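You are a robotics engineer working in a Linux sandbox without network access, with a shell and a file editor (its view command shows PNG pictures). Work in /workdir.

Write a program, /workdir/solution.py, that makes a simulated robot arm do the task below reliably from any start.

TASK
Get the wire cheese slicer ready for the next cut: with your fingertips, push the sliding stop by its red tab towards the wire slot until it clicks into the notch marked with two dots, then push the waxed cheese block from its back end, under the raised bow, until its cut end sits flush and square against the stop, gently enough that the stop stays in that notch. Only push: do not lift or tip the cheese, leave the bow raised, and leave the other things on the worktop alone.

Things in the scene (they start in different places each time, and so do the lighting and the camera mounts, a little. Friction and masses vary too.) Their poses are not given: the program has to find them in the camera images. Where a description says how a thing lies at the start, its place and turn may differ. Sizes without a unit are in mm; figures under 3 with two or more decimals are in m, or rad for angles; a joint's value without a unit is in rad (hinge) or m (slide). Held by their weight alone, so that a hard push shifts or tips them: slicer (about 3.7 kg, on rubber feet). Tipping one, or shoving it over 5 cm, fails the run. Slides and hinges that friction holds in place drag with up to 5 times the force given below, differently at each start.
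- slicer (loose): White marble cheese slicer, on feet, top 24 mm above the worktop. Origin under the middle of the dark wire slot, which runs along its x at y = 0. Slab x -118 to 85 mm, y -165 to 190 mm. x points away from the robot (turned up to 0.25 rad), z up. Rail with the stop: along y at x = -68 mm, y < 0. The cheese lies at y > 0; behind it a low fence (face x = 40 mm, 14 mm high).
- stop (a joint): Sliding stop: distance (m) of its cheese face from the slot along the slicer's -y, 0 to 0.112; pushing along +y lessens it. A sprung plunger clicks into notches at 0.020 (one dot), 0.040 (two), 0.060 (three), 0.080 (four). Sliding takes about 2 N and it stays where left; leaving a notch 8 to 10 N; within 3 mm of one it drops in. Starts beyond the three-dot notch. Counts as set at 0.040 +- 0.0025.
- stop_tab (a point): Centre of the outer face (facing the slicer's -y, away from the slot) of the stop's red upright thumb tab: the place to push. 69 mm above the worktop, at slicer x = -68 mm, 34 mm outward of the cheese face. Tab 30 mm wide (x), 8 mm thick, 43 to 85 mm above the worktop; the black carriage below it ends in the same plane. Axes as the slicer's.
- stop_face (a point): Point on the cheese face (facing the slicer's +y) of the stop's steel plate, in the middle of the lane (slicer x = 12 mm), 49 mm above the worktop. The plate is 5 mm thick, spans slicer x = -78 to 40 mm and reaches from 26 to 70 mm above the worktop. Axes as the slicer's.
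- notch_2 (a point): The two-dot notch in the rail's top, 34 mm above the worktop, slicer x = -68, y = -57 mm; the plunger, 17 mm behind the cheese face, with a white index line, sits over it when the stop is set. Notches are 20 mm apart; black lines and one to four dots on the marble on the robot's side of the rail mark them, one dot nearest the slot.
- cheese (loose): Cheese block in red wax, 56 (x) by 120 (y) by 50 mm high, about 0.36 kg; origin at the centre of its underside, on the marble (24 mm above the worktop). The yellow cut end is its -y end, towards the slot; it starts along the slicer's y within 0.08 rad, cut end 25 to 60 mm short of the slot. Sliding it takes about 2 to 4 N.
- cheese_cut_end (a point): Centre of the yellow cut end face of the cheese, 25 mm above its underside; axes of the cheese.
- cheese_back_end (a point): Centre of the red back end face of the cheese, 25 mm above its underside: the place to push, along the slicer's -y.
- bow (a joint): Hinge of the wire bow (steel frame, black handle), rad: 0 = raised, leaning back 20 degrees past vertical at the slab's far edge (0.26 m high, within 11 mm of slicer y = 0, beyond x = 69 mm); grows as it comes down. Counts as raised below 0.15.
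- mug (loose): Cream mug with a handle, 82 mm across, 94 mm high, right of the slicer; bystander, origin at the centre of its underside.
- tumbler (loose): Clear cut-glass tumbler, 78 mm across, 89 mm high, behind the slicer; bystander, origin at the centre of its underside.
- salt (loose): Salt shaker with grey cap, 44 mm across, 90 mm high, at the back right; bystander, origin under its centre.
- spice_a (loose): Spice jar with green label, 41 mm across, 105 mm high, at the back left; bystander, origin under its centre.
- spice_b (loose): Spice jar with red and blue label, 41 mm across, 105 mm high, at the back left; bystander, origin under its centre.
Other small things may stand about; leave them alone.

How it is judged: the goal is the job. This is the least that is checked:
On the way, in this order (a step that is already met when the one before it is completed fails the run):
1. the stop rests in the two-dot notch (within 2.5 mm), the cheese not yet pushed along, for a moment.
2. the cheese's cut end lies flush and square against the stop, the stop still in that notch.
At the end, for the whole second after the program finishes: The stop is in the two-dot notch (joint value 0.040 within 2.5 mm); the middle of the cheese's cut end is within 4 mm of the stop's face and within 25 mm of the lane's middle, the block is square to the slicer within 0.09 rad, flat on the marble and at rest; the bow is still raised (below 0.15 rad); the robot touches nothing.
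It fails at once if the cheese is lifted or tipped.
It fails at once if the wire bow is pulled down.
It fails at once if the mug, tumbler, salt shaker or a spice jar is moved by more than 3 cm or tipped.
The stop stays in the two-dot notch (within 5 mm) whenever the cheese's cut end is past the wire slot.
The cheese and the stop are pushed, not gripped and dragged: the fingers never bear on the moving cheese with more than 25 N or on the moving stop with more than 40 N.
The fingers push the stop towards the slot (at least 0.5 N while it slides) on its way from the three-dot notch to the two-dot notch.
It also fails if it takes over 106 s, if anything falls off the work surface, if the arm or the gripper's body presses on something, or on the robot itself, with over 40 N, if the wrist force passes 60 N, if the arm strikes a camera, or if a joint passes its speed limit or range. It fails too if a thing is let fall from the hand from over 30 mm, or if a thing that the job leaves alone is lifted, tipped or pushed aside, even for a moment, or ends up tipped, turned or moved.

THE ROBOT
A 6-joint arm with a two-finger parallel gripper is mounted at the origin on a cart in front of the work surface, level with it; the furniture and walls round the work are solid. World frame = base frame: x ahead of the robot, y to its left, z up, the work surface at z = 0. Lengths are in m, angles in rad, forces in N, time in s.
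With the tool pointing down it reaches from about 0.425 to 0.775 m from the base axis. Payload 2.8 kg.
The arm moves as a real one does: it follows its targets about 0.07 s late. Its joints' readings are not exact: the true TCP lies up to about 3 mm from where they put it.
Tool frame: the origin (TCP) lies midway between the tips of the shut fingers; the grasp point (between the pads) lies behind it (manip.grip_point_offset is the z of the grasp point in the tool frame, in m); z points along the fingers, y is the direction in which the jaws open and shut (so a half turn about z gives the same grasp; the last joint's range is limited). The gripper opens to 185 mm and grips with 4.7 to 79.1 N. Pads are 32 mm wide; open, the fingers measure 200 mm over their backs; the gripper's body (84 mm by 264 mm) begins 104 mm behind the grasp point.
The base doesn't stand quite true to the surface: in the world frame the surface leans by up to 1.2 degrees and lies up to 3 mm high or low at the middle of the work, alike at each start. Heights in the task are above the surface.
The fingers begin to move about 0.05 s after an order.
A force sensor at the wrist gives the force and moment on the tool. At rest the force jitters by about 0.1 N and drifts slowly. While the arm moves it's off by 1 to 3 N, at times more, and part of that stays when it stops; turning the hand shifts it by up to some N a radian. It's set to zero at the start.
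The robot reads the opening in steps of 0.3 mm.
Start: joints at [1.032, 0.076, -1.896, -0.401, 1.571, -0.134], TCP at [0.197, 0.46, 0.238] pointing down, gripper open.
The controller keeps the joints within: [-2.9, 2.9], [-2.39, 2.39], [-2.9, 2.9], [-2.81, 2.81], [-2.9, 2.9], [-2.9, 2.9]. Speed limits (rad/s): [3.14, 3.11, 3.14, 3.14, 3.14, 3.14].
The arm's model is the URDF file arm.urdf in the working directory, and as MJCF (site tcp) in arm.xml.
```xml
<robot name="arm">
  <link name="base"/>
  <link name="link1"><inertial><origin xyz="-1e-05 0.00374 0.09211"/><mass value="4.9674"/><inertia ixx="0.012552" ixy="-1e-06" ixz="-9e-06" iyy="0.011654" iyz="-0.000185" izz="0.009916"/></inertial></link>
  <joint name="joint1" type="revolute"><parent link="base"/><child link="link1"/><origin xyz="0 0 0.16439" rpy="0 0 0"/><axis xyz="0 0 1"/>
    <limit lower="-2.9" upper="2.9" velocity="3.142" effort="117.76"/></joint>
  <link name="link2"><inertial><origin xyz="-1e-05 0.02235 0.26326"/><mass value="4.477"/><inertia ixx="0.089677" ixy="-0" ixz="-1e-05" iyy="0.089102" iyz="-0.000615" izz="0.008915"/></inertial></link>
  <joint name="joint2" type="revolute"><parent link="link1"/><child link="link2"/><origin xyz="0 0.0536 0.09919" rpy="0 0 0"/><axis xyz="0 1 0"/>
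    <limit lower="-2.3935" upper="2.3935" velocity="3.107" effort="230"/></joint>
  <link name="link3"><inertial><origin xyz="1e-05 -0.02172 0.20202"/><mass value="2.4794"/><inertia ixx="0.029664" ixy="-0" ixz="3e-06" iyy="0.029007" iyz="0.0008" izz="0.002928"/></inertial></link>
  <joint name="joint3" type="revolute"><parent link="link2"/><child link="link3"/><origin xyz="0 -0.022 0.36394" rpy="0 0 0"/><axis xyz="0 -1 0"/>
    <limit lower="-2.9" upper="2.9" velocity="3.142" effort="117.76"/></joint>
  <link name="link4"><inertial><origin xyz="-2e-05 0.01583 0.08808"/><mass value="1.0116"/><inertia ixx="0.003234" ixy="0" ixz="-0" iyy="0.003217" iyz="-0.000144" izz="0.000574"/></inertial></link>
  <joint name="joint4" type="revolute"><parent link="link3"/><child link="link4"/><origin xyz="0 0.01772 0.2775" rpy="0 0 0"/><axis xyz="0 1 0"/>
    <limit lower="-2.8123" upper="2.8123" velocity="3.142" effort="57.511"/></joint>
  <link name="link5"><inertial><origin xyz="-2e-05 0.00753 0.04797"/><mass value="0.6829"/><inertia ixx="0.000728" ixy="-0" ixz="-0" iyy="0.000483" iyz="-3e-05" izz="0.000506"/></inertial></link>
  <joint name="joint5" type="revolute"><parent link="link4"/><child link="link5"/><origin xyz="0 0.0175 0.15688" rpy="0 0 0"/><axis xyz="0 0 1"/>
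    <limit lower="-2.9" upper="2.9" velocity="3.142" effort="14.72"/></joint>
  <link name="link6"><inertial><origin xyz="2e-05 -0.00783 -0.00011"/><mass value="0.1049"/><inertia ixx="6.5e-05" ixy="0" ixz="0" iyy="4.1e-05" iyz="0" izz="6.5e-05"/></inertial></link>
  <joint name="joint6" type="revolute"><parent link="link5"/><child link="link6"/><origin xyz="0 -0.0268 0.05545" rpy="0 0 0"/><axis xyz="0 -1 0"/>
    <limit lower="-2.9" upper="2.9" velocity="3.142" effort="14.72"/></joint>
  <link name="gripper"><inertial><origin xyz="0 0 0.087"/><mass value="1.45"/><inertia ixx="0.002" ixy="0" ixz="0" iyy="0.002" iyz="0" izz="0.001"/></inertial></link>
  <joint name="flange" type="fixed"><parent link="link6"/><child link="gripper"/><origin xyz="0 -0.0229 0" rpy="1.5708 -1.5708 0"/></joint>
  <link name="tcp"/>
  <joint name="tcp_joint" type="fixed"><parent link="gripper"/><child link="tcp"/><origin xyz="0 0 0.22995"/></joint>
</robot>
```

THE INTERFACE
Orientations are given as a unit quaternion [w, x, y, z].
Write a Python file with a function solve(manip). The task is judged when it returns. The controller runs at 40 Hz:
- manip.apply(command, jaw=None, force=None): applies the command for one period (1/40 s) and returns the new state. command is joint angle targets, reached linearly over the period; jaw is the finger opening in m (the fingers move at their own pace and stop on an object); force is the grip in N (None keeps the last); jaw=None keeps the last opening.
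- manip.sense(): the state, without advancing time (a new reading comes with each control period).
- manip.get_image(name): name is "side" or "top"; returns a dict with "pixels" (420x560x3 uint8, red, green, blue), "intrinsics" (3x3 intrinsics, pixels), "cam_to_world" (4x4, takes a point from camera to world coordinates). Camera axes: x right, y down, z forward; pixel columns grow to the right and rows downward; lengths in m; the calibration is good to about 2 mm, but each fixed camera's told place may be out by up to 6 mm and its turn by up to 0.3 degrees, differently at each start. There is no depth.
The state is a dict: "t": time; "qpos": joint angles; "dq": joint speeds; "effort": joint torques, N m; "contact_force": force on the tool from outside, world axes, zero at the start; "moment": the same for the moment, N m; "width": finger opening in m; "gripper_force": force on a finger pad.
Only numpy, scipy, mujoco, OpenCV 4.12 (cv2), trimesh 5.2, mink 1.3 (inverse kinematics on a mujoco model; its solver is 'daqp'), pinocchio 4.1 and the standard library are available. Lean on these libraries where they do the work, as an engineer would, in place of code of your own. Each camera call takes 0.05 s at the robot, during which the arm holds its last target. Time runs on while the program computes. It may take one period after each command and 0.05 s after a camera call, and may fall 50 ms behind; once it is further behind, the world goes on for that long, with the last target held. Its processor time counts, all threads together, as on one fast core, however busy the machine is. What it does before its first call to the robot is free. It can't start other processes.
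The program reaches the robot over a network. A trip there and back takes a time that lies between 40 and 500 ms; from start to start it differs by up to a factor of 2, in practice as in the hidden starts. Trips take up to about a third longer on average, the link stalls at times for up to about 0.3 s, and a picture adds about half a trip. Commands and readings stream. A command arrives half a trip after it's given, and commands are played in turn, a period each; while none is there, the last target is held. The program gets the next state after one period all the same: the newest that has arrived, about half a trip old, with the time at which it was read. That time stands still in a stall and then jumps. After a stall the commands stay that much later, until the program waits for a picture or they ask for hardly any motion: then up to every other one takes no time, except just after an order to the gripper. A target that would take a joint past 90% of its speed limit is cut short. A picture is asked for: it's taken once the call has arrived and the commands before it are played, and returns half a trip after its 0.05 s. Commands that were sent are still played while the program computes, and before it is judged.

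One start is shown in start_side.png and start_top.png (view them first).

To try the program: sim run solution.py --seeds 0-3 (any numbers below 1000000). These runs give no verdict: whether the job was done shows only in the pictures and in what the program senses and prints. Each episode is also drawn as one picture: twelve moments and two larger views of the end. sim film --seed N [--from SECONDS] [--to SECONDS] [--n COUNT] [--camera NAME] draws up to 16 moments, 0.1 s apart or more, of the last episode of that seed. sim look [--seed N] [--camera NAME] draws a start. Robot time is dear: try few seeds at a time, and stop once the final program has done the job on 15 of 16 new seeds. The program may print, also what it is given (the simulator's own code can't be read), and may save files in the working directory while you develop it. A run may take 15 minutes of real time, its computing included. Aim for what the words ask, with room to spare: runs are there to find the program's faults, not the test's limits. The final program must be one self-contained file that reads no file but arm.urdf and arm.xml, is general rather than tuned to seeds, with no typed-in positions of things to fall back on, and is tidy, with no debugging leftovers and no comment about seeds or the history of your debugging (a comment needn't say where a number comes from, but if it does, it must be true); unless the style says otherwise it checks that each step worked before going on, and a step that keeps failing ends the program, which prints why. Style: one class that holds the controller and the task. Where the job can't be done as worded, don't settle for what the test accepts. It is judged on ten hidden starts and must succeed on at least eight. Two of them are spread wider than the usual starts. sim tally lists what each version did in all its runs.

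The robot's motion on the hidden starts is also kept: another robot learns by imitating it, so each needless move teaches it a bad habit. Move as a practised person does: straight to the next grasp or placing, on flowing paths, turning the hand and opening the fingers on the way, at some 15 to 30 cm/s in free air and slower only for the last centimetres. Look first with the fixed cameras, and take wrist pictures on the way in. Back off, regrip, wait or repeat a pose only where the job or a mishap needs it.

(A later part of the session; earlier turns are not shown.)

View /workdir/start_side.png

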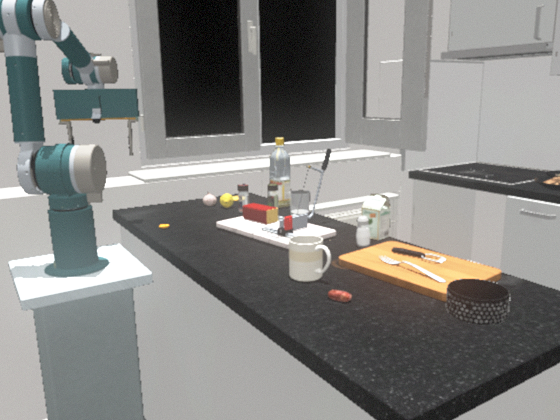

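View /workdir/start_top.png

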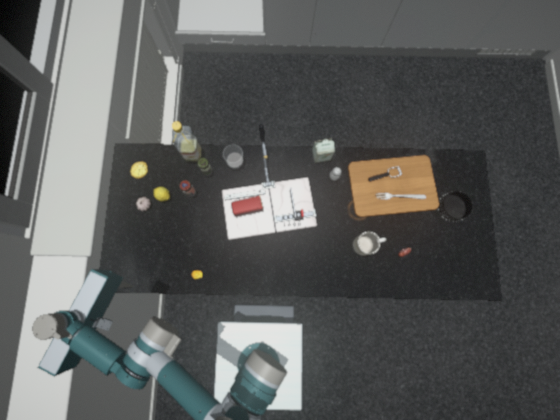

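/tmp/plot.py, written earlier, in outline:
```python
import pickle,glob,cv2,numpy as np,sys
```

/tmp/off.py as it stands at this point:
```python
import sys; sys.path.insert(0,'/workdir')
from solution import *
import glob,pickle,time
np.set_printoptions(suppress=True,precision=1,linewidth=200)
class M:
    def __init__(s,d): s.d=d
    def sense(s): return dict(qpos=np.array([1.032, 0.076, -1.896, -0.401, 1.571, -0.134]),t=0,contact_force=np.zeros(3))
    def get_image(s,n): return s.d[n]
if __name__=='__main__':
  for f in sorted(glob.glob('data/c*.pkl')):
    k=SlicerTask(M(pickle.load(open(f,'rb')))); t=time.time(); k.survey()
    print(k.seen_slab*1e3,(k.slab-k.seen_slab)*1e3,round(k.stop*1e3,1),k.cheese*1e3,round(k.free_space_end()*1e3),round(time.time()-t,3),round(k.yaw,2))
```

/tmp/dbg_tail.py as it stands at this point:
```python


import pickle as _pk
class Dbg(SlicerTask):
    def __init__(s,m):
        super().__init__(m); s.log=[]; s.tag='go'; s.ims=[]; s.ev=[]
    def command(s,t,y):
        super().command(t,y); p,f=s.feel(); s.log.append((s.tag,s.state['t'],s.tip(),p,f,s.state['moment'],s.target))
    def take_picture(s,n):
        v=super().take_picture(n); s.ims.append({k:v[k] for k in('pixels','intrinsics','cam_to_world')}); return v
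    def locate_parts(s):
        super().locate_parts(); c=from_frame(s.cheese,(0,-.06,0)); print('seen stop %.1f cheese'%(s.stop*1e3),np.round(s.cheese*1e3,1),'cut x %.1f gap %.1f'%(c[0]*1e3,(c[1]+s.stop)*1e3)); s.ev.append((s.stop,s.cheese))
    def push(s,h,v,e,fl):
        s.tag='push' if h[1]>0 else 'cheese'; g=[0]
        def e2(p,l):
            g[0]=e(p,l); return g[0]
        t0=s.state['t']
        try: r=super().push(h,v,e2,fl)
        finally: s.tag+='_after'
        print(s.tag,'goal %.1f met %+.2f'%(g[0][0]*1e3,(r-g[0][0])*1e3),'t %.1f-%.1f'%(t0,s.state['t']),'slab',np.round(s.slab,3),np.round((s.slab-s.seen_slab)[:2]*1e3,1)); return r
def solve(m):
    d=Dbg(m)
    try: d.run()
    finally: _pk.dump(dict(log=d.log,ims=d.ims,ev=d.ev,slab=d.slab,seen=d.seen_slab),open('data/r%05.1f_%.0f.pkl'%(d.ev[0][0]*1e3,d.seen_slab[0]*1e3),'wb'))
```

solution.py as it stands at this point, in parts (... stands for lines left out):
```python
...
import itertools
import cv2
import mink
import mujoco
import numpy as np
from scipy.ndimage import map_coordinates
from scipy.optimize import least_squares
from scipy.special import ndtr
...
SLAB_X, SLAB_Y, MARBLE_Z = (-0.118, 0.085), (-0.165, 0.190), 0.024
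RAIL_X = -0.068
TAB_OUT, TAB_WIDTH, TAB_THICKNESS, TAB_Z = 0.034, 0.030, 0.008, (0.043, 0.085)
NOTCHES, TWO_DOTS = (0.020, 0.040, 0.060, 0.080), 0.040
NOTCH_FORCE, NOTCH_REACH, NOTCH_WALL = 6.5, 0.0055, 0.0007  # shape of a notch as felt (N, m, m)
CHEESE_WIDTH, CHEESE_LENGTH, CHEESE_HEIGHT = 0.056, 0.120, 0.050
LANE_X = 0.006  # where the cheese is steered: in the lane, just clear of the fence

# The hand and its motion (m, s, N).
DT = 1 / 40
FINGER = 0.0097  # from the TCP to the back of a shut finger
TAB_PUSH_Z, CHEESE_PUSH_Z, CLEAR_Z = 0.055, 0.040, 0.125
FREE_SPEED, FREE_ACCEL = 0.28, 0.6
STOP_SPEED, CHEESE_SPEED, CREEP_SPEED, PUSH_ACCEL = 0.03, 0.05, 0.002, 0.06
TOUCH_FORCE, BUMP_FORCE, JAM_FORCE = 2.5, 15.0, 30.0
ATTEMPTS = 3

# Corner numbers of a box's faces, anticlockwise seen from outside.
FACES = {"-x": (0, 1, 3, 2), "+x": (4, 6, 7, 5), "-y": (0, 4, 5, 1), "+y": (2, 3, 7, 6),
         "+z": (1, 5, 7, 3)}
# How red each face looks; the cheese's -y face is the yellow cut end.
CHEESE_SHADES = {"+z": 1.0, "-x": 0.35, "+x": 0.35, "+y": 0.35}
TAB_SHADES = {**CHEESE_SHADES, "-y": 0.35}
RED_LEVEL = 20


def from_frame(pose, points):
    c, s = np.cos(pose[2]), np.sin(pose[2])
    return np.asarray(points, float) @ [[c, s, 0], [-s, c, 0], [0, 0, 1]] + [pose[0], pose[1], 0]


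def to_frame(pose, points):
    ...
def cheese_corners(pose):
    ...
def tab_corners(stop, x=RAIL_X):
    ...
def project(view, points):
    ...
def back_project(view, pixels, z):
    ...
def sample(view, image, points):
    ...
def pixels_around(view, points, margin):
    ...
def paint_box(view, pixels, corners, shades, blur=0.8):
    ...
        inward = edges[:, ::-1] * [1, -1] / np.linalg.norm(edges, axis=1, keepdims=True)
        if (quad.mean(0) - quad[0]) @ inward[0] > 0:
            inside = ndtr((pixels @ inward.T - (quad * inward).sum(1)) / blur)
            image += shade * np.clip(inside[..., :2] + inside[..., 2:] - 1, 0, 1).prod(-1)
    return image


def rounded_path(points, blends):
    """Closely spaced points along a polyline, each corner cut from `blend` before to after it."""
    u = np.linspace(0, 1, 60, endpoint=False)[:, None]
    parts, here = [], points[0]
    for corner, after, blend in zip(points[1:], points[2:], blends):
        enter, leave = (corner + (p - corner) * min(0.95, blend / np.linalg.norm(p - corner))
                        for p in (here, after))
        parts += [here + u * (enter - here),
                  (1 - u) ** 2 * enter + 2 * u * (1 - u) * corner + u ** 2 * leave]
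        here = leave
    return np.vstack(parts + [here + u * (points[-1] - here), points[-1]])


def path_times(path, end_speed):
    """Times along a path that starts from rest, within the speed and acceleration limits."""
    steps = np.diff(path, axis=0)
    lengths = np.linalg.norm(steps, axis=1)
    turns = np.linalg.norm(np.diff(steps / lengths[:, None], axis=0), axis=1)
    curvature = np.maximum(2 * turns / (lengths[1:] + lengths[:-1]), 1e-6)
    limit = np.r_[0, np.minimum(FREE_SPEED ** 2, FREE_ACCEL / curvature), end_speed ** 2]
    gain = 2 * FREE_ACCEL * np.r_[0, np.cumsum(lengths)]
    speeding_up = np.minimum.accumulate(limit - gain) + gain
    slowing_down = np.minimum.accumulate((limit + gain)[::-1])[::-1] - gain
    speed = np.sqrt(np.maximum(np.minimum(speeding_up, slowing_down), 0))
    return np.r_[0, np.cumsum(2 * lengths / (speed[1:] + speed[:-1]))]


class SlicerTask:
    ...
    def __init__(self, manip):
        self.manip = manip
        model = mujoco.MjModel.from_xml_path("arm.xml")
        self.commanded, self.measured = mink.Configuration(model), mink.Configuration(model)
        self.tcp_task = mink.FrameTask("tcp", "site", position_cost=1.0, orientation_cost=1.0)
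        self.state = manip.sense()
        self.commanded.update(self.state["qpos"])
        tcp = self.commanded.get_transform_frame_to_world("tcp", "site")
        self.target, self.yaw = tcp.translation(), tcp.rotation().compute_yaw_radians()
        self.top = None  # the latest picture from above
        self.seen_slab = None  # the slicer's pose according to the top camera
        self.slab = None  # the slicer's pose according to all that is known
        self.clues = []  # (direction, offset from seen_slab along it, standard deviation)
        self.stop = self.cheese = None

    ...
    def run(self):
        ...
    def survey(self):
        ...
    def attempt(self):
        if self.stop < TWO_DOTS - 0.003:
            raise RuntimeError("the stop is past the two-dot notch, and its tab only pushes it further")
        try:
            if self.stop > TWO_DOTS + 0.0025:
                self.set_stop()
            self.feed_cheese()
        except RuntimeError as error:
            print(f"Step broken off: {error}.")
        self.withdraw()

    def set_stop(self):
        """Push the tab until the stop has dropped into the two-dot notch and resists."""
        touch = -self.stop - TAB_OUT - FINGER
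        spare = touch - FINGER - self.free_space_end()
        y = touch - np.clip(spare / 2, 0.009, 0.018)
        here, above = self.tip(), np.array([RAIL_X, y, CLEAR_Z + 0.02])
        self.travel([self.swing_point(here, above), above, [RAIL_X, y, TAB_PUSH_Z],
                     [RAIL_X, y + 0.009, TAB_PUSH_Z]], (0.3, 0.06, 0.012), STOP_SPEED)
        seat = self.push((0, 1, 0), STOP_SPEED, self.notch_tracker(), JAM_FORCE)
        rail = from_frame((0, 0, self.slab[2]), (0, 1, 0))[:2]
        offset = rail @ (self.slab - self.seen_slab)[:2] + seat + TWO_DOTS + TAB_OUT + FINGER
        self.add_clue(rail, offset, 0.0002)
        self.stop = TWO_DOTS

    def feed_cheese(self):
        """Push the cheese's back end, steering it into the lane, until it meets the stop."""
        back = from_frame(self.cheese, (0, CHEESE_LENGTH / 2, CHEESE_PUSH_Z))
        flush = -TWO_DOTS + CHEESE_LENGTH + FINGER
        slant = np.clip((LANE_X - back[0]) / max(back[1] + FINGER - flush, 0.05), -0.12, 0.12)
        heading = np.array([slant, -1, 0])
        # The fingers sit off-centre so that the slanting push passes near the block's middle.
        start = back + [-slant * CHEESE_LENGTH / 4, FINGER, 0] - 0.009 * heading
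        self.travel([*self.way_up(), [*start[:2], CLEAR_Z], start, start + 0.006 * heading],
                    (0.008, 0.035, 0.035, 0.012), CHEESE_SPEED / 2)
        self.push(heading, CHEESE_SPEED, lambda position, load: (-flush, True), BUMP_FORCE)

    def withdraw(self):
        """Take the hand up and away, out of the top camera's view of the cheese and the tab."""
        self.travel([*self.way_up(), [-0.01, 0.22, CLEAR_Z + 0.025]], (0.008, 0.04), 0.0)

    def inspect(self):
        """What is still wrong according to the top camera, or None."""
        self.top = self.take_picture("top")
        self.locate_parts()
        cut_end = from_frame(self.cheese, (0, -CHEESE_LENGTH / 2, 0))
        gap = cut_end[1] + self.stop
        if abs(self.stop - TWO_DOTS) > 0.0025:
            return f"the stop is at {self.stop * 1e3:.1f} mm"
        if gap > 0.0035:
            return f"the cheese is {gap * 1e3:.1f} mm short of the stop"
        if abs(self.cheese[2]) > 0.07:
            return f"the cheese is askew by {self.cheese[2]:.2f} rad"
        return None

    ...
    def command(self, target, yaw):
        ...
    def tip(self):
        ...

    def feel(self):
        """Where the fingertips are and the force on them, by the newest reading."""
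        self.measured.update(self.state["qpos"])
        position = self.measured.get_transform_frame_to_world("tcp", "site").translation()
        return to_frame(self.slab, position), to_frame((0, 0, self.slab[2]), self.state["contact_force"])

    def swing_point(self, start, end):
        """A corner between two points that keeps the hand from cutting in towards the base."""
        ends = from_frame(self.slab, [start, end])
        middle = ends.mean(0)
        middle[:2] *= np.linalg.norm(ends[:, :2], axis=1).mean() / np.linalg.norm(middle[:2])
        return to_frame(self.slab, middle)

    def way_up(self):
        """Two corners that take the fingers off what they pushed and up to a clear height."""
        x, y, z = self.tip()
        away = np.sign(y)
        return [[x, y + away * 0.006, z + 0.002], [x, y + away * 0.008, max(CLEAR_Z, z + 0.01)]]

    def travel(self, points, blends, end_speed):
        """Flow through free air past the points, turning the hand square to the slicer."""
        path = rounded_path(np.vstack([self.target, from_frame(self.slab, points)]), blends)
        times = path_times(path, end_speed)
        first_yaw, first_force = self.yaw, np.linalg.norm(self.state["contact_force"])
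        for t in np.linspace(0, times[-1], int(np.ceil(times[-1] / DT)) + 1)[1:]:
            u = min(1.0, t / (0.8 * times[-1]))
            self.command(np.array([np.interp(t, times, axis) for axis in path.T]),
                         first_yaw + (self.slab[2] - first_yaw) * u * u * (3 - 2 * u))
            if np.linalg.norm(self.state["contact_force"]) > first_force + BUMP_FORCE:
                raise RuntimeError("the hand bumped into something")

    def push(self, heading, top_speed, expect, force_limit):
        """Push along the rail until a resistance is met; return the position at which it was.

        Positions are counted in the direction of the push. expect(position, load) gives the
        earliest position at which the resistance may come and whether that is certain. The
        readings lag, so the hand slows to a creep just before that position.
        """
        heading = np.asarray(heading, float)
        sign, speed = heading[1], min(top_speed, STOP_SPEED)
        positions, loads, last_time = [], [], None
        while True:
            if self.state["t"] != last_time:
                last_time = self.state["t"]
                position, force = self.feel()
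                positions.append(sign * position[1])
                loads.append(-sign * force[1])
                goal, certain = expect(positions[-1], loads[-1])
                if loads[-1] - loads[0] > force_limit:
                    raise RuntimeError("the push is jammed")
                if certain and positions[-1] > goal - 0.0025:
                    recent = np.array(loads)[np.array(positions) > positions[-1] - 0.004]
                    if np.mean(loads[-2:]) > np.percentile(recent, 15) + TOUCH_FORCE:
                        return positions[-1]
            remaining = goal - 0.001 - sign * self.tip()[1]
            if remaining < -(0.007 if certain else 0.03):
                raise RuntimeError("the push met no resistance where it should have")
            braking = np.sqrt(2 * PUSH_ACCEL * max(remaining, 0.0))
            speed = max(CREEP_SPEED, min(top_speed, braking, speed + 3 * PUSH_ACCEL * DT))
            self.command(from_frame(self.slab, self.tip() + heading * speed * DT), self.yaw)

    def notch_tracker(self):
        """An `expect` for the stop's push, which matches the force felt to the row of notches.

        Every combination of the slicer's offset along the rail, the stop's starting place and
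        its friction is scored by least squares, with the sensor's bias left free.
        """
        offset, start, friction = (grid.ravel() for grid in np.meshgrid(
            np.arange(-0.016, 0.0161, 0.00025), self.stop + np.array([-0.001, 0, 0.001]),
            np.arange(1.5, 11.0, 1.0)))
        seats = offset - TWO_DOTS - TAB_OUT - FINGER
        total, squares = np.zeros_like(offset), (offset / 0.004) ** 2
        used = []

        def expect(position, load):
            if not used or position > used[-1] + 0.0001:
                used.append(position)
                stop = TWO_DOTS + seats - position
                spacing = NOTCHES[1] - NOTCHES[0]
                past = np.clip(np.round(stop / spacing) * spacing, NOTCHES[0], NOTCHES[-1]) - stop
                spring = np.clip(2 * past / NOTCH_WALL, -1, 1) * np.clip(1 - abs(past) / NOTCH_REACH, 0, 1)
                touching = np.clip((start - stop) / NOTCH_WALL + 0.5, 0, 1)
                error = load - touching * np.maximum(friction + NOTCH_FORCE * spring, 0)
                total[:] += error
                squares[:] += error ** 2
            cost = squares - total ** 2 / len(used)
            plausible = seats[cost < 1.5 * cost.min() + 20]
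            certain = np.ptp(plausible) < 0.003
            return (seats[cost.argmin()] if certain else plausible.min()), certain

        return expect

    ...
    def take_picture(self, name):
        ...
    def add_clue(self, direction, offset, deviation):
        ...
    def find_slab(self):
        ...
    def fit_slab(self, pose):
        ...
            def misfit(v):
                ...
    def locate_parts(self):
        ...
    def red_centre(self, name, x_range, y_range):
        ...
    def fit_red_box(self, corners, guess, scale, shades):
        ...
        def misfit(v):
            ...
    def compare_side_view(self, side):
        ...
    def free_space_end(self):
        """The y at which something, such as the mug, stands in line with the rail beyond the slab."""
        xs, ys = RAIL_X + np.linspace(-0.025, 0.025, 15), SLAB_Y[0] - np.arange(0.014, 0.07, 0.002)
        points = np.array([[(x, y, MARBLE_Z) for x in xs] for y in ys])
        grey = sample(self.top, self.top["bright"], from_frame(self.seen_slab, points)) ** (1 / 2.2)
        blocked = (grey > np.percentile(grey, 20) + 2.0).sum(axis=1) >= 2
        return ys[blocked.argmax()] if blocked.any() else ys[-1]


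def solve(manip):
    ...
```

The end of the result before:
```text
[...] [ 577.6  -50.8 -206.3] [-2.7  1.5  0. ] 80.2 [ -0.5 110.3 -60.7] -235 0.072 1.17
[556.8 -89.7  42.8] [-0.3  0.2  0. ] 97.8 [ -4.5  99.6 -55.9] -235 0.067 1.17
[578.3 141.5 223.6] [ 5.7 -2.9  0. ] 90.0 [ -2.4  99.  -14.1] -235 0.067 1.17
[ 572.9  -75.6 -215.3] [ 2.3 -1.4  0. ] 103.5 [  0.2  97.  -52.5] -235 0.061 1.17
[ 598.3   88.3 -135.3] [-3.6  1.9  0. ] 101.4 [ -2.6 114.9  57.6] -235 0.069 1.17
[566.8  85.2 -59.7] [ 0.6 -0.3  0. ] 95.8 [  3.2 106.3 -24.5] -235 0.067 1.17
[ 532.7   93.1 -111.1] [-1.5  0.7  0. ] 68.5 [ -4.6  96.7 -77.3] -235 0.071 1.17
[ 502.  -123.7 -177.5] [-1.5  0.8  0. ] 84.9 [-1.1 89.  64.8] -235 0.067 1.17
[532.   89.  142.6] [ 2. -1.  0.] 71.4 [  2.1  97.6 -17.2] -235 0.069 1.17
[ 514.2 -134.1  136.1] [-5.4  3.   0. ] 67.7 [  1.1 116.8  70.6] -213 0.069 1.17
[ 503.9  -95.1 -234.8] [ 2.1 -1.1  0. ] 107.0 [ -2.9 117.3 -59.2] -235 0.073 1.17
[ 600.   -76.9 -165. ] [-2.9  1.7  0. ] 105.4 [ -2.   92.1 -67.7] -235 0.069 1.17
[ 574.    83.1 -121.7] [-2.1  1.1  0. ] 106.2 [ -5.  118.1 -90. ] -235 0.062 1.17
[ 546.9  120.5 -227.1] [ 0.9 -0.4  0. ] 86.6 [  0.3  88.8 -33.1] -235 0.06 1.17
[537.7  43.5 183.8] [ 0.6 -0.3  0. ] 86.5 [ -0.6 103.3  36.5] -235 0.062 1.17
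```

```bash
cd /workdir; cat solution.py /tmp/dbg_tail.py > dbg.py; sim run dbg.py --seeds 0-3; cat > /tmp/rep.py <<'E'
import sys; sys.path[:0]=['/workdir','/tmp']
from solution import *
from plot import plot
import pickle
rows=[]
for f in sys.argv[1:]:
    d=pickle.load(open(f,'rb')); L=d['log']; r=[]
    t=np.array([l[1] for l in L]); P=np.array([l[3] for l in L]); F=np.array([l[4] for l in L]); W=np.array([l[6] for l in L])
    v=np.r_[0,np.linalg.norm(np.diff(W,axis=0),axis=1)/DT]
    r.append(plot([(t,F[:,1]),(t,F[:,2]),(t,v*50)],(0,20),(-16,16),f,W=1000,H=300,xt=1,yt=4))
    for im,z in ((d['ims'][0],0),(d['ims'][-1],1)):
        o=project(im,from_frame(d['seen'],[0,0.01,.05])).astype(int)-[50,37]
        c=cv2.resize(im['pixels'][o[1]:o[1]+75,o[0]:o[0]+100,::-1],None,fx=4,fy=4,interpolation=cv2.INTER_CUBIC)
        s,ch=d['ev'][-z]
        if z:
          for B in (cheese_corners(ch),tab_corners(s)):
            uv=(project(im,from_frame(d['seen'],B))-o+.5)*4-.5
            cv2.polylines(c,[np.int32(uv[list(FACES['+z'])].round())],True,(0,200,0),1)
        r.append(c)
    rows.append(np.hstack(r))
cv2.imwrite('/tmp/z.png',np.vstack(rows))
E
python /tmp/rep.py data/r*.pkl
```

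View /tmp/z.png

```text
seed 0: ran (15.92 s)
  peaks (forces smoothed over 0.04 s; joint_speed as a share of its limit): {'wrist_N': 13.28, 'joint_speed': 0.33}
  printed:
    seen stop 90.8 cheese [  1.5 116.7  41. ] cut x 4.0 gap 147.5
    push_after goal -84.2 met +0.06 t 3.9-6.9 slab [ 0.563  0.062 -0.246] [-2.   1.1]
    cheese_after goal -89.7 met -0.01 t 9.4-12.7 slab [ 0.563  0.061 -0.246] [-2.2  0.7]
    seen stop 40.5 cheese [ 4.9 17.4 21.5] cut x 6.1 gap -2.1
    Done: the cheese rests against the stop in the two-dot notch.
seed 1: ran (15.54 s)
  peaks (forces smoothed over 0.04 s; joint_speed as a share of its limit): {'wrist_N': 11.24, 'joint_speed': 0.25}
  printed:
    seen stop 90.0 cheese [ -2.4  99.  -14.1] cut x -3.3 gap 129.0
    push_after goal -85.2 met -0.14 t 4.0-6.8 slab [0.584 0.139 0.224] [ 5.7 -2.9]
    cheese_after goal -89.7 met +0.34 t 9.2-12.3 slab [0.584 0.137 0.224] [ 5.6 -4.7]
    seen stop 40.0 cheese [ 5.  19.4 12.2] cut x 5.8 gap -0.6
    Done: the cheese rests against the stop in the two-dot notch.
seed 2: ran (16.02 s)
  peaks (forces smoothed over 0.04 s; joint_speed as a share of its limit): {'wrist_N': 11.17, 'joint_speed': 0.26}
  printed:
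    seen stop 80.2 cheese [ -0.5 110.3 -60.7] cut x -4.2 gap 130.6
    push_after goal -86.2 met -0.15 t 4.3-6.8 slab [ 0.575 -0.049 -0.206] [-2.7  1.5]
    cheese_after goal -89.7 met +0.19 t 9.2-12.6 slab [ 0.574 -0.052 -0.206] [-3.6 -1. ]
    seen stop 40.4 cheese [ 4.2 19.7 20. ] cut x 5.4 gap 0.1
    Done: the cheese rests against the stop in the two-dot notch.
seed 3: ran (17.32 s)
  peaks (forces smoothed over 0.04 s; joint_speed as a share of its limit): {'wrist_N': 12.56, 'joint_speed': 0.23}
  printed:
    seen stop 97.8 cheese [ -4.5  99.6 -55.9] cut x -7.9 gap 137.6
    push_after goal -76.9 met +0.05 t 4.4-8.3 slab [ 0.557 -0.09   0.043] [-0.3  0.2]
    cheese_after goal -89.7 met +0.47 t 10.7-13.9 slab [ 0.558 -0.083  0.043] [1.3 7. ]
    seen stop 38.1 cheese [ 4.7 21.1  4. ] cut x 5.0 gap -0.8
    Done: the cheese rests against the stop in the two-dot notch.
seed 0 drawn, picture: /workdir/pics/film_23_0.png
seed 1 drawn, picture: /workdir/pics/film_23_1.png
seed 2 drawn, picture: /workdir/pics/film_23_2.png
seed 3 drawn, picture: /workdir/pics/film_23_3.png
4 run
```

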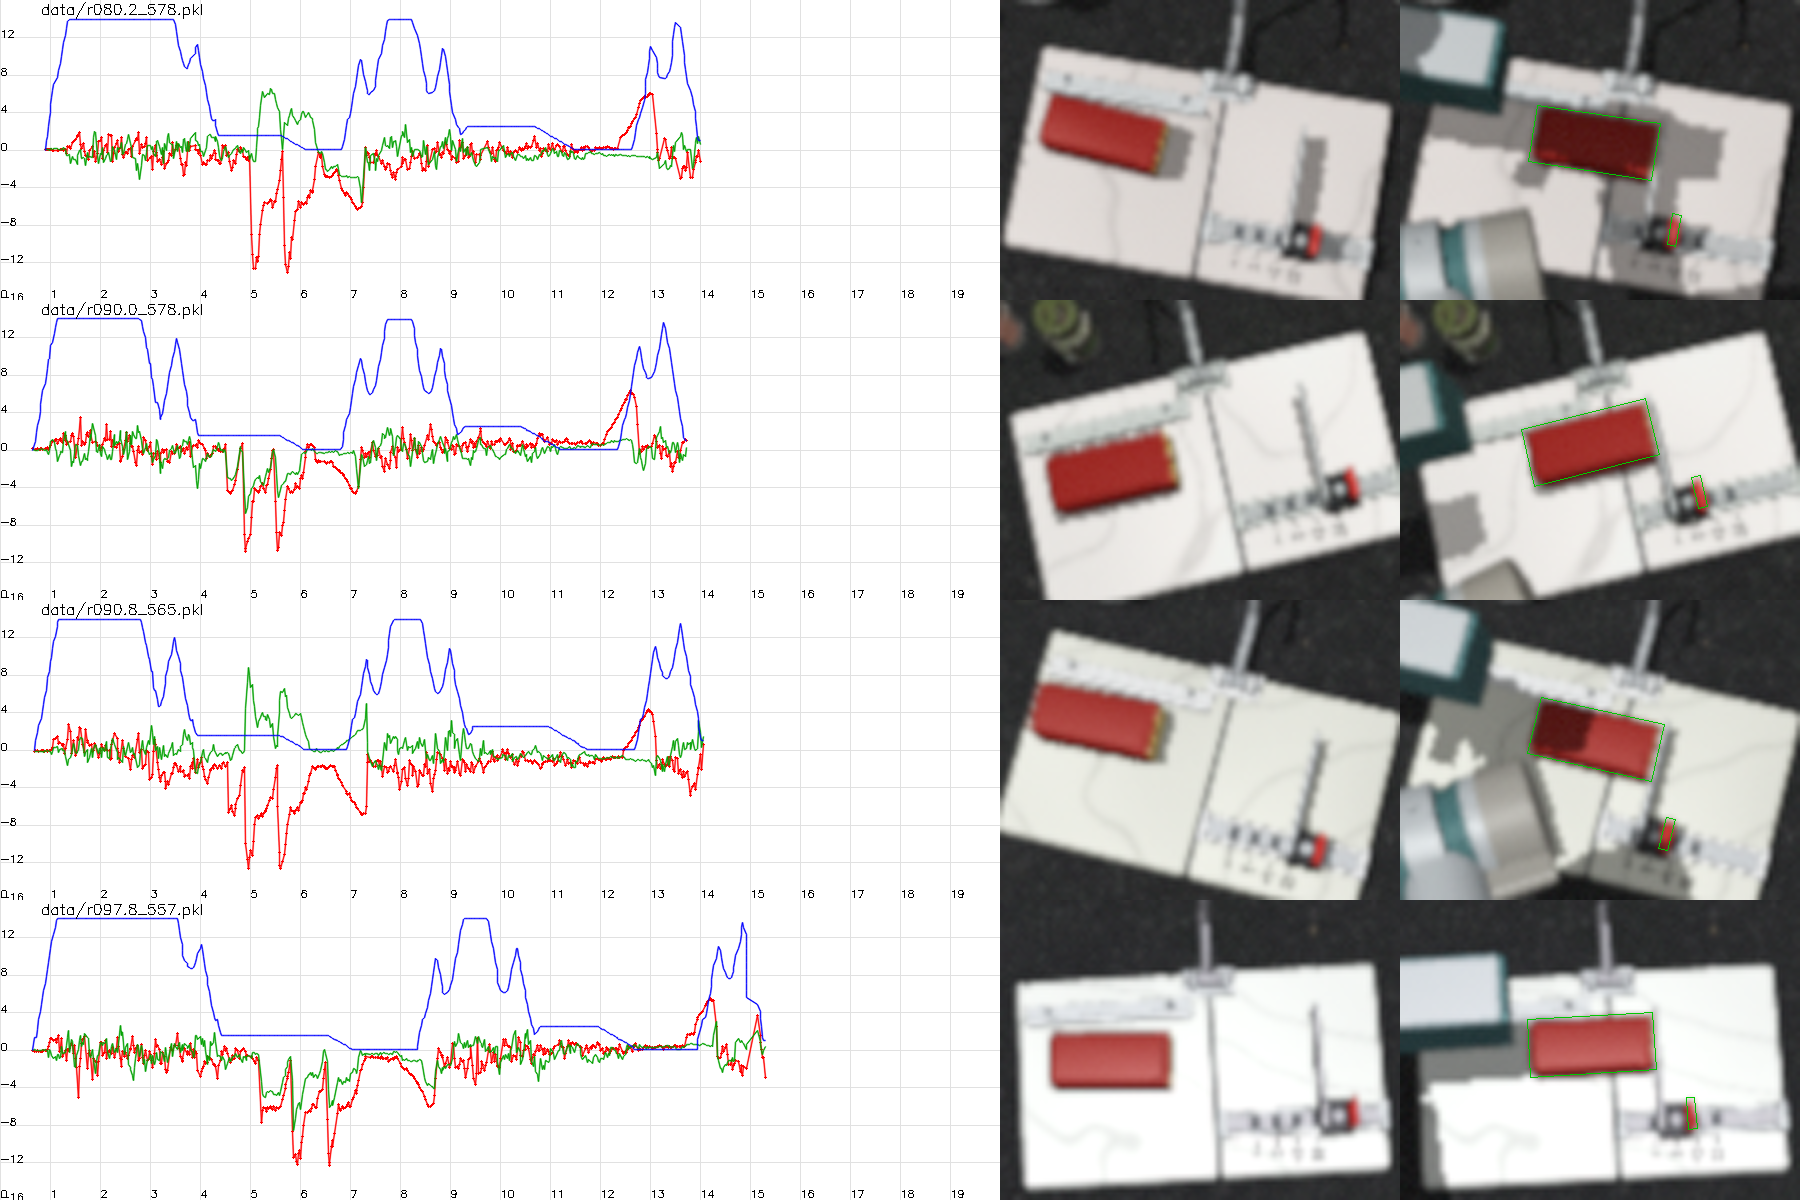

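```bash
cd /workdir; cat > /tmp/fin.py <<'E'
import sys; sys.path[:0]=['/workdir','/tmp']
from off import *
for f in sorted(glob.glob('data/r*.pkl')):
    d=pickle.load(open(f,'rb')); k=SlicerTask(M({'top':d['ims'][-1]})); k.seen_slab=d['seen']; k.top=k.take_picture('top'); k.locate_parts(); a=np.r_[k.stop,k.cheese]*1e3
    red=k.top['red'].copy(); light=(255*np.linspace(0,1,256,dtype=np.float32)**2.2)[k.top['pixels']]
    k.top['red']=100*red/(light[...,0]+3); k.locate_parts(); b=np.r_[k.stop,k.cheese]*1e3
    k.top['red']=np.minimum(red,15); k.locate_parts(); c=np.r_[k.stop,k.cheese]*1e3
    print(f,a,b,c)
E
python /tmp/fin.py; sim film --seed 0 --from 3 --to 14 --n 16
```

```text
data/r080.2_578.pkl [40.4  4.2 19.7 20. ] [39.6  4.5 19.6  6.4] [40.4  4.7 19.8 26.9]
data/r090.0_578.pkl [40.   5.  19.4 12.2] [38.9  2.6 19.5 -0.9] [39.5  4.6 19.7 17.7]
data/r090.8_565.pkl [40.5  4.9 17.4 21.5] [40.4  4.3 19.   9.9] [40.8  5.2 18.2 13. ]
data/r097.8_557.pkl [38.1  4.7 21.1  4. ] [37.   3.8 22.2 -2.4] [38.2  4.5 21.1 10.9]
picture: /workdir/pics/part_0_0.png
```

View /workdir/pics/part_0_0.png

```bash
cd /workdir; sim film --seed 3 --from 16 --to 17 --n 1 --camera top
```

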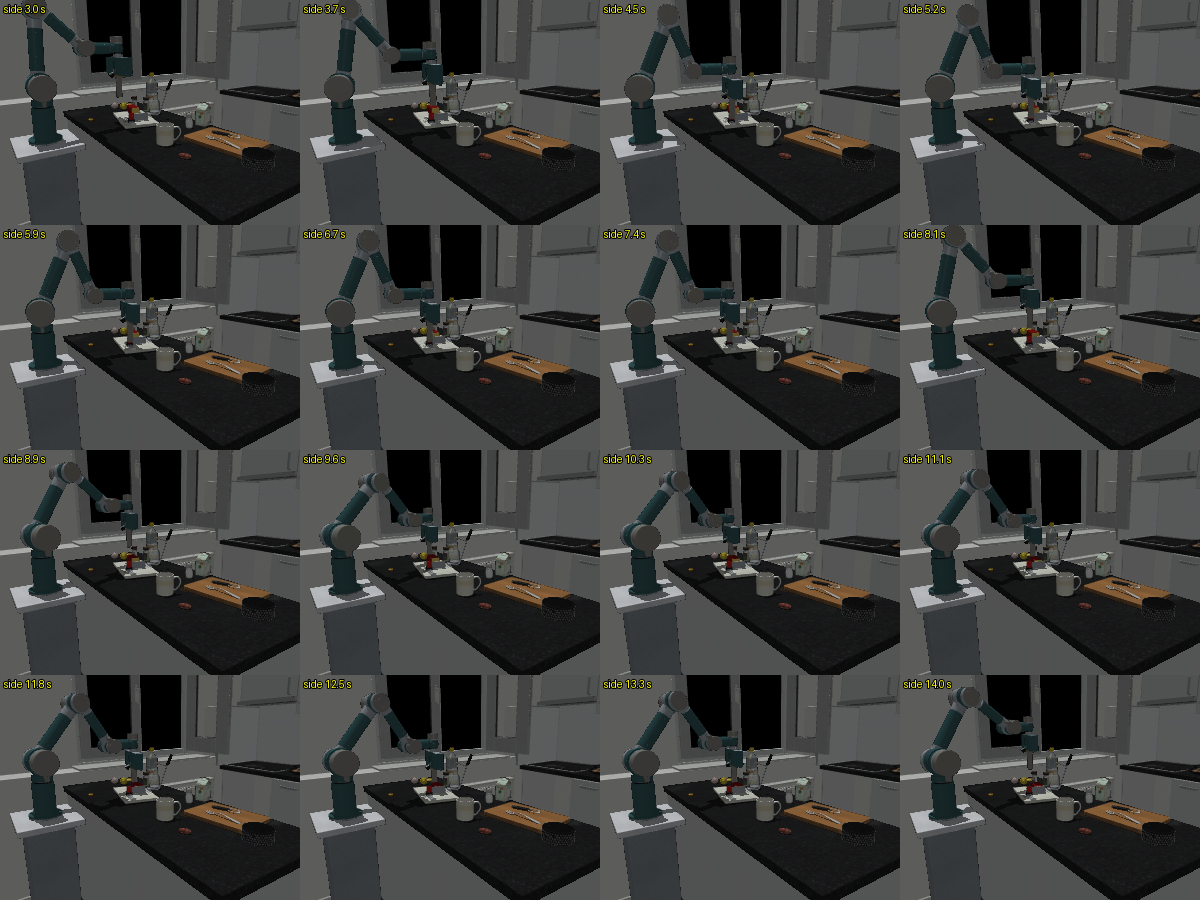

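```text
picture: /workdir/pics/part_1_3.png
```

View /workdir/pics/part_1_3.png

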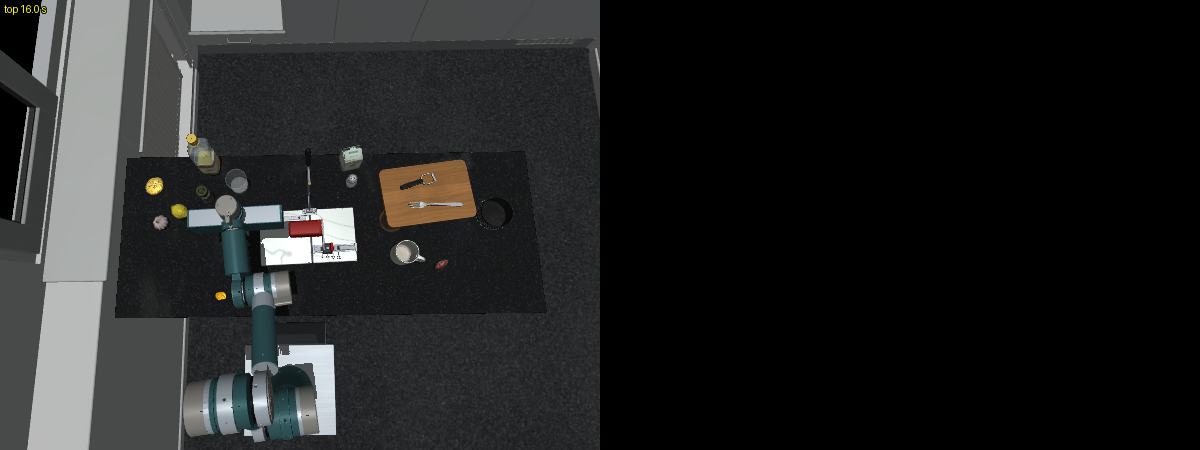

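```bash
cd /workdir; python - <<'E'
s=open('solution.py').read()
def rep(a,b):
    global s
    assert s.count(a)==1,a
    s=s.replace(a,b)
rep("""STOP_SPEED, CHEESE_SPEED, CREEP_SPEED, PUSH_ACCEL = 0.03, 0.05, 0.002, 0.06
TOUCH_FORCE, BUMP_FORCE, JAM_FORCE = 2.5, 15.0, 30.0
""","""MEETING_SPEED, STOP_SPEED, CHEESE_SPEED, CREEP_SPEED = 0.03, 0.03, 0.05, 0.0015
PUSH_ACCEL, CREEP_LENGTH = 0.06, 0.0003
TOUCH_FORCE, BUMP_FORCE, JAM_FORCE = 2.5, 15.0, 30.0
""")
rep("RED_LEVEL = 20\n","RED_LEVEL = 20\nSIGHT_TOLERANCE = 0.004  # about one pixel of the top camera\n")
a=s.index("def rounded_path"); b=s.index("def path_times")
s=s[:a]+'''def rounded_path(points, blends):
    """Closely spaced points along a polyline, each corner cut from `blend` before to after it."""
    legs = np.diff(points, axis=0)
    lengths = np.linalg.norm(legs, axis=1)
    cuts = np.r_[0, blends, 0]
    legs *= (np.minimum(1, 0.95 * lengths / (cuts[:-1] + cuts[1:])) / lengths)[:, None]
    u = np.linspace(0, 1, 60, endpoint=False)[:, None]
    parts, here = [], points[0]
    for corner, blend, leg_in, leg_out in zip(points[1:], blends, legs, legs[1:]):
        enter, leave = corner - blend * leg_in, corner + blend * leg_out
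        parts += [here + u * (enter - here),
                  (1 - u) ** 2 * enter + 2 * u * (1 - u) * corner + u ** 2 * leave]
        here = leave
    return np.vstack(parts + [here + u * (points[-1] - here), points[-1]])


'''+s[b:]
rep("        self.stop = self.cheese = None\n","        self.stop = self.cheese = None  # the stop's setting and the cheese's pose\n        self.notch_felt = False\n")
rep("if self.stop < TWO_DOTS - 0.003:","if self.stop < TWO_DOTS - SIGHT_TOLERANCE:")
rep("if self.stop > TWO_DOTS + 0.0025:","if not self.notch_felt or self.stop > TWO_DOTS + SIGHT_TOLERANCE:")
rep("""        here, above = self.tip(), np.array([RAIL_X, y, CLEAR_Z + 0.02])
        self.travel([self.swing_point(here, above), above, [RAIL_X, y, TAB_PUSH_Z],
                     [RAIL_X, y + 0.009, TAB_PUSH_Z]], (0.3, 0.06, 0.012), STOP_SPEED)
        seat = self.push((0, 1, 0), STOP_SPEED, self.notch_tracker(), JAM_FORCE)
""","""        above = (RAIL_X, y, CLEAR_Z + 0.02)
        self.travel([(self.swing_point(above), 0.3), (above, 0.06), ((RAIL_X, y, TAB_PUSH_Z), 0.012)],
                    (RAIL_X, y + 0.009, TAB_PUSH_Z), MEETING_SPEED)
        seat = self.push((0, 1, 0), STOP_SPEED, self.notch_tracker(), 0.0012, JAM_FORCE)
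""")
rep("        self.stop = TWO_DOTS\n","        self.notch_felt = True\n")
rep("""        self.travel([*self.way_up(), [*start[:2], CLEAR_Z], start, start + 0.006 * heading],
                    (0.008, 0.035, 0.035, 0.012), CHEESE_SPEED / 2)
        self.push(heading, CHEESE_SPEED, lambda position, load: (-flush, True), BUMP_FORCE)
""","""        self.travel([*self.way_up(), ((*start[:2], CLEAR_Z), 0.035), (start, 0.012)],
                    start + 0.006 * heading, MEETING_SPEED)
        self.push(heading, CHEESE_SPEED, lambda position, load: (-flush, True), 0.003, BUMP_FORCE)
""")
rep("self.travel([*self.way_up(), [-0.01, 0.22, CLEAR_Z + 0.025]], (0.008, 0.04), 0.0)","self.travel(self.way_up(), (-0.01, 0.22, CLEAR_Z + 0.025), 0.0)")
rep("""        gap = cut_end[1] + self.stop
        if abs(self.stop - TWO_DOTS) > 0.0025:""","""        gap = cut_end[1] + TWO_DOTS
        if abs(self.stop - TWO_DOTS) > SIGHT_TOLERANCE:""")
rep("if gap > 0.0035:","if gap > SIGHT_TOLERANCE:")
rep('''    def swing_point(self, start, end):
        """A corner between two points that keeps the hand from cutting in towards the base."""
        ends = from_frame(self.slab, [start, end])''','''    def swing_point(self, end):
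        """A corner on the way to `end` that keeps the hand from cutting in towards the base."""
        ends = np.array([self.target, from_frame(self.slab, end)])''')
a=s.index("    def way_up"); b=s.index("        times = path_times")
s=s[:a]+'''    def way_up(self):
        """The corners, if any are needed, that take the fingers off what they pushed and up."""
        x, y, z = self.tip()
        if z > CLEAR_Z - 0.01:
            return []
        away = np.sign(y)
        return [((x, y + away * 0.006, z + 0.002), 0.008), ((x, y + away * 0.008, CLEAR_Z), 0.035)]

    def travel(self, corners, end, end_speed):
        """Flow past the (point, blend) corners to `end`, turning the hand square to the slicer."""
        points = from_frame(self.slab, [point for point, _ in corners] + [end])
        if np.linalg.norm(points[-1] - self.target) < 0.001:
            return
        path = rounded_path(np.vstack([self.target, points]), [blend for _, blend in corners])
'''+s[b:]
rep("legs *= (np.minimum(1, 0.95 * lengths / (cuts[:-1] + cuts[1:])) / lengths)[:, None]","legs /= np.maximum(lengths, 1.05 * (cuts[:-1] + cuts[1:]))[:, None]")
rep("def push(self, heading, top_speed, expect, force_limit):","def push(self, heading, top_speed, expect, window, force_limit):")
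rep("""        readings lag, so the hand slows to a creep just before that position.
""","""        readings lag, so the hand slows to a creep just before that position. A rise in force
        counts from `window` before it.
""")
rep("heading[1], min(top_speed, STOP_SPEED)","heading[1], MEETING_SPEED")
rep("goal - 0.0025:","goal - window:")
rep("goal - 0.001 - sign","goal - CREEP_LENGTH - sign")
rep("np.array([-0.001, 0, 0.001])","np.linspace(-0.002, 0.002, 5)")
rep("""        grey = sample(self.top, self.top["bright"], from_frame(self.seen_slab, points)) ** (1 / 2.2)
        blocked = (grey > np.percentile(grey, 20) + 2.0).sum(axis=1) >= 2""","""        grey = sample(self.top, self.top["pixels"].mean(axis=2), from_frame(self.seen_slab, points))
        blocked = (grey > np.percentile(grey, 20) + 40).sum(axis=1) >= 2""")
open('solution.py','w').write(s)
t=open('/tmp/dbg_tail.py').read().replace("def push(s,h,v,e,fl)","def push(s,h,v,e,w,fl)").replace("h,v,e2,fl","h,v,e2,w,fl").replace("c[1]+s.stop","c[1]+.04")
open('/tmp/dbg_tail.py','w').write(t)
E
cat > /tmp/mock.py <<'E'
import sys; sys.path[:0]=['/workdir']
from solution import *
class K(SlicerTask):
    def __init__(s,rng,s0,fr,d,lag,A):
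        s.slab=np.zeros(3); s.yaw=0; s.stop=s0+rng.uniform(-.002,.002); s.s=s0; s.fr,s.d,s.lag,s.A,s.rng=fr,d,lag,A,rng
        s.target=np.array([0,-s.stop-TAB_OUT-FINGER-.009,0]); s.I=0; s.hist=[(s.target[1]-.009,0.)]*lag; s.state={'t':0}; s.n=0; s.b=rng.normal()*1.5; s.w=0; s.peak=0
    def res(s,x):
        n=min(NOTCHES,key=lambda k:abs(k-x)); u=n-x
        return s.fr+s.A*np.clip(u/.0001,-1,1)*max(0,1-abs(u)/.0055)
    def command(s,t,y):
        s.target=t; k=2500
        for _ in range(100000):
            pen=t[1]+s.I-(s.d-s.s-TAB_OUT-FINGER); F=max(0,pen*k)
            if F>s.res(s.s): s.s-=2e-5
            else: break
        p=t[1]+s.I-F/3000; s.I+=(t[1]-p)*DT/1.0
        s.w=.7*s.w+s.rng.normal()*.35*min(1,.2+abs(t[1]-getattr(s,'o',t[1]))/DT/.02); s.o=t[1]
        s.hist.append((p,F+s.b+s.w)); s.n+=1; s.state={'t':s.n}
    def feel(s):
        p,f=s.hist[-s.lag]; return np.array([0,p,0]),np.array([0,-f,0])
rng=np.random.default_rng(0); bad=0; E=[];T=[]
for i in range(400):
    s0=rng.uniform(.063,.112) if i%10 else rng.uniform(.040,.058); fr=rng.choice([1.5,2,4,7,10,rng.uniform(2,10)]); d=rng.uniform(-.009,.014); lag=rng.integers(6,28); A=rng.uniform(5.5,8.5)
    k=K(rng,s0,fr,d,lag,A)
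    try: r=k.push((0,1,0),STOP_SPEED,k.notch_tracker(),.0012,JAM_FORCE); e=(k.s-.04,r-(d-.04-TAB_OUT-FINGER))
    except RuntimeError as x: e=(k.s-.04,9); print(x)
    if max(map(abs,e))>.001: bad+=1; print('bad',np.round([s0*1e3,fr,d*1e3,lag,A,e[0]*1e3,e[1]*1e3],1))
    else: E.append(e); T.append(k.n*DT)
print(bad,np.abs(E).max(0)*1e3,np.percentile(T,[50,90,100]))
E
python /tmp/mock.py; python /tmp/off.py | awk '{print $(NF-2)}' | xargs
```

```text
the push met no resistance where it should have
bad [ 4.35e+01  1.50e+00  7.00e-01  7.00e+00  7.90e+00 -7.30e+00  9.00e+03]
the push met no resistance where it should have
bad [ 4.28e+01  2.00e+00  8.60e+00  2.30e+01  5.80e+00 -6.90e+00  9.00e+03]
bad [40.8  9.2  6.5 16.   6.6 -1.6  1.1]
the push met no resistance where it should have
bad [ 4.53e+01  2.00e+00 -6.00e-01  7.00e+00  7.00e+00 -7.40e+00  9.00e+03]
the push met no resistance where it should have
bad [ 4.62e+01  2.00e+00  7.00e+00  8.00e+00  5.70e+00 -7.40e+00  9.00e+03]
5 [0.09942765 0.98344798] [ 2.875  3.765 18.775]
-235 -235 -235 -235 -235 -235 -235 -235 -235 -235 -213 -235 -235 -235 -235 -235
```

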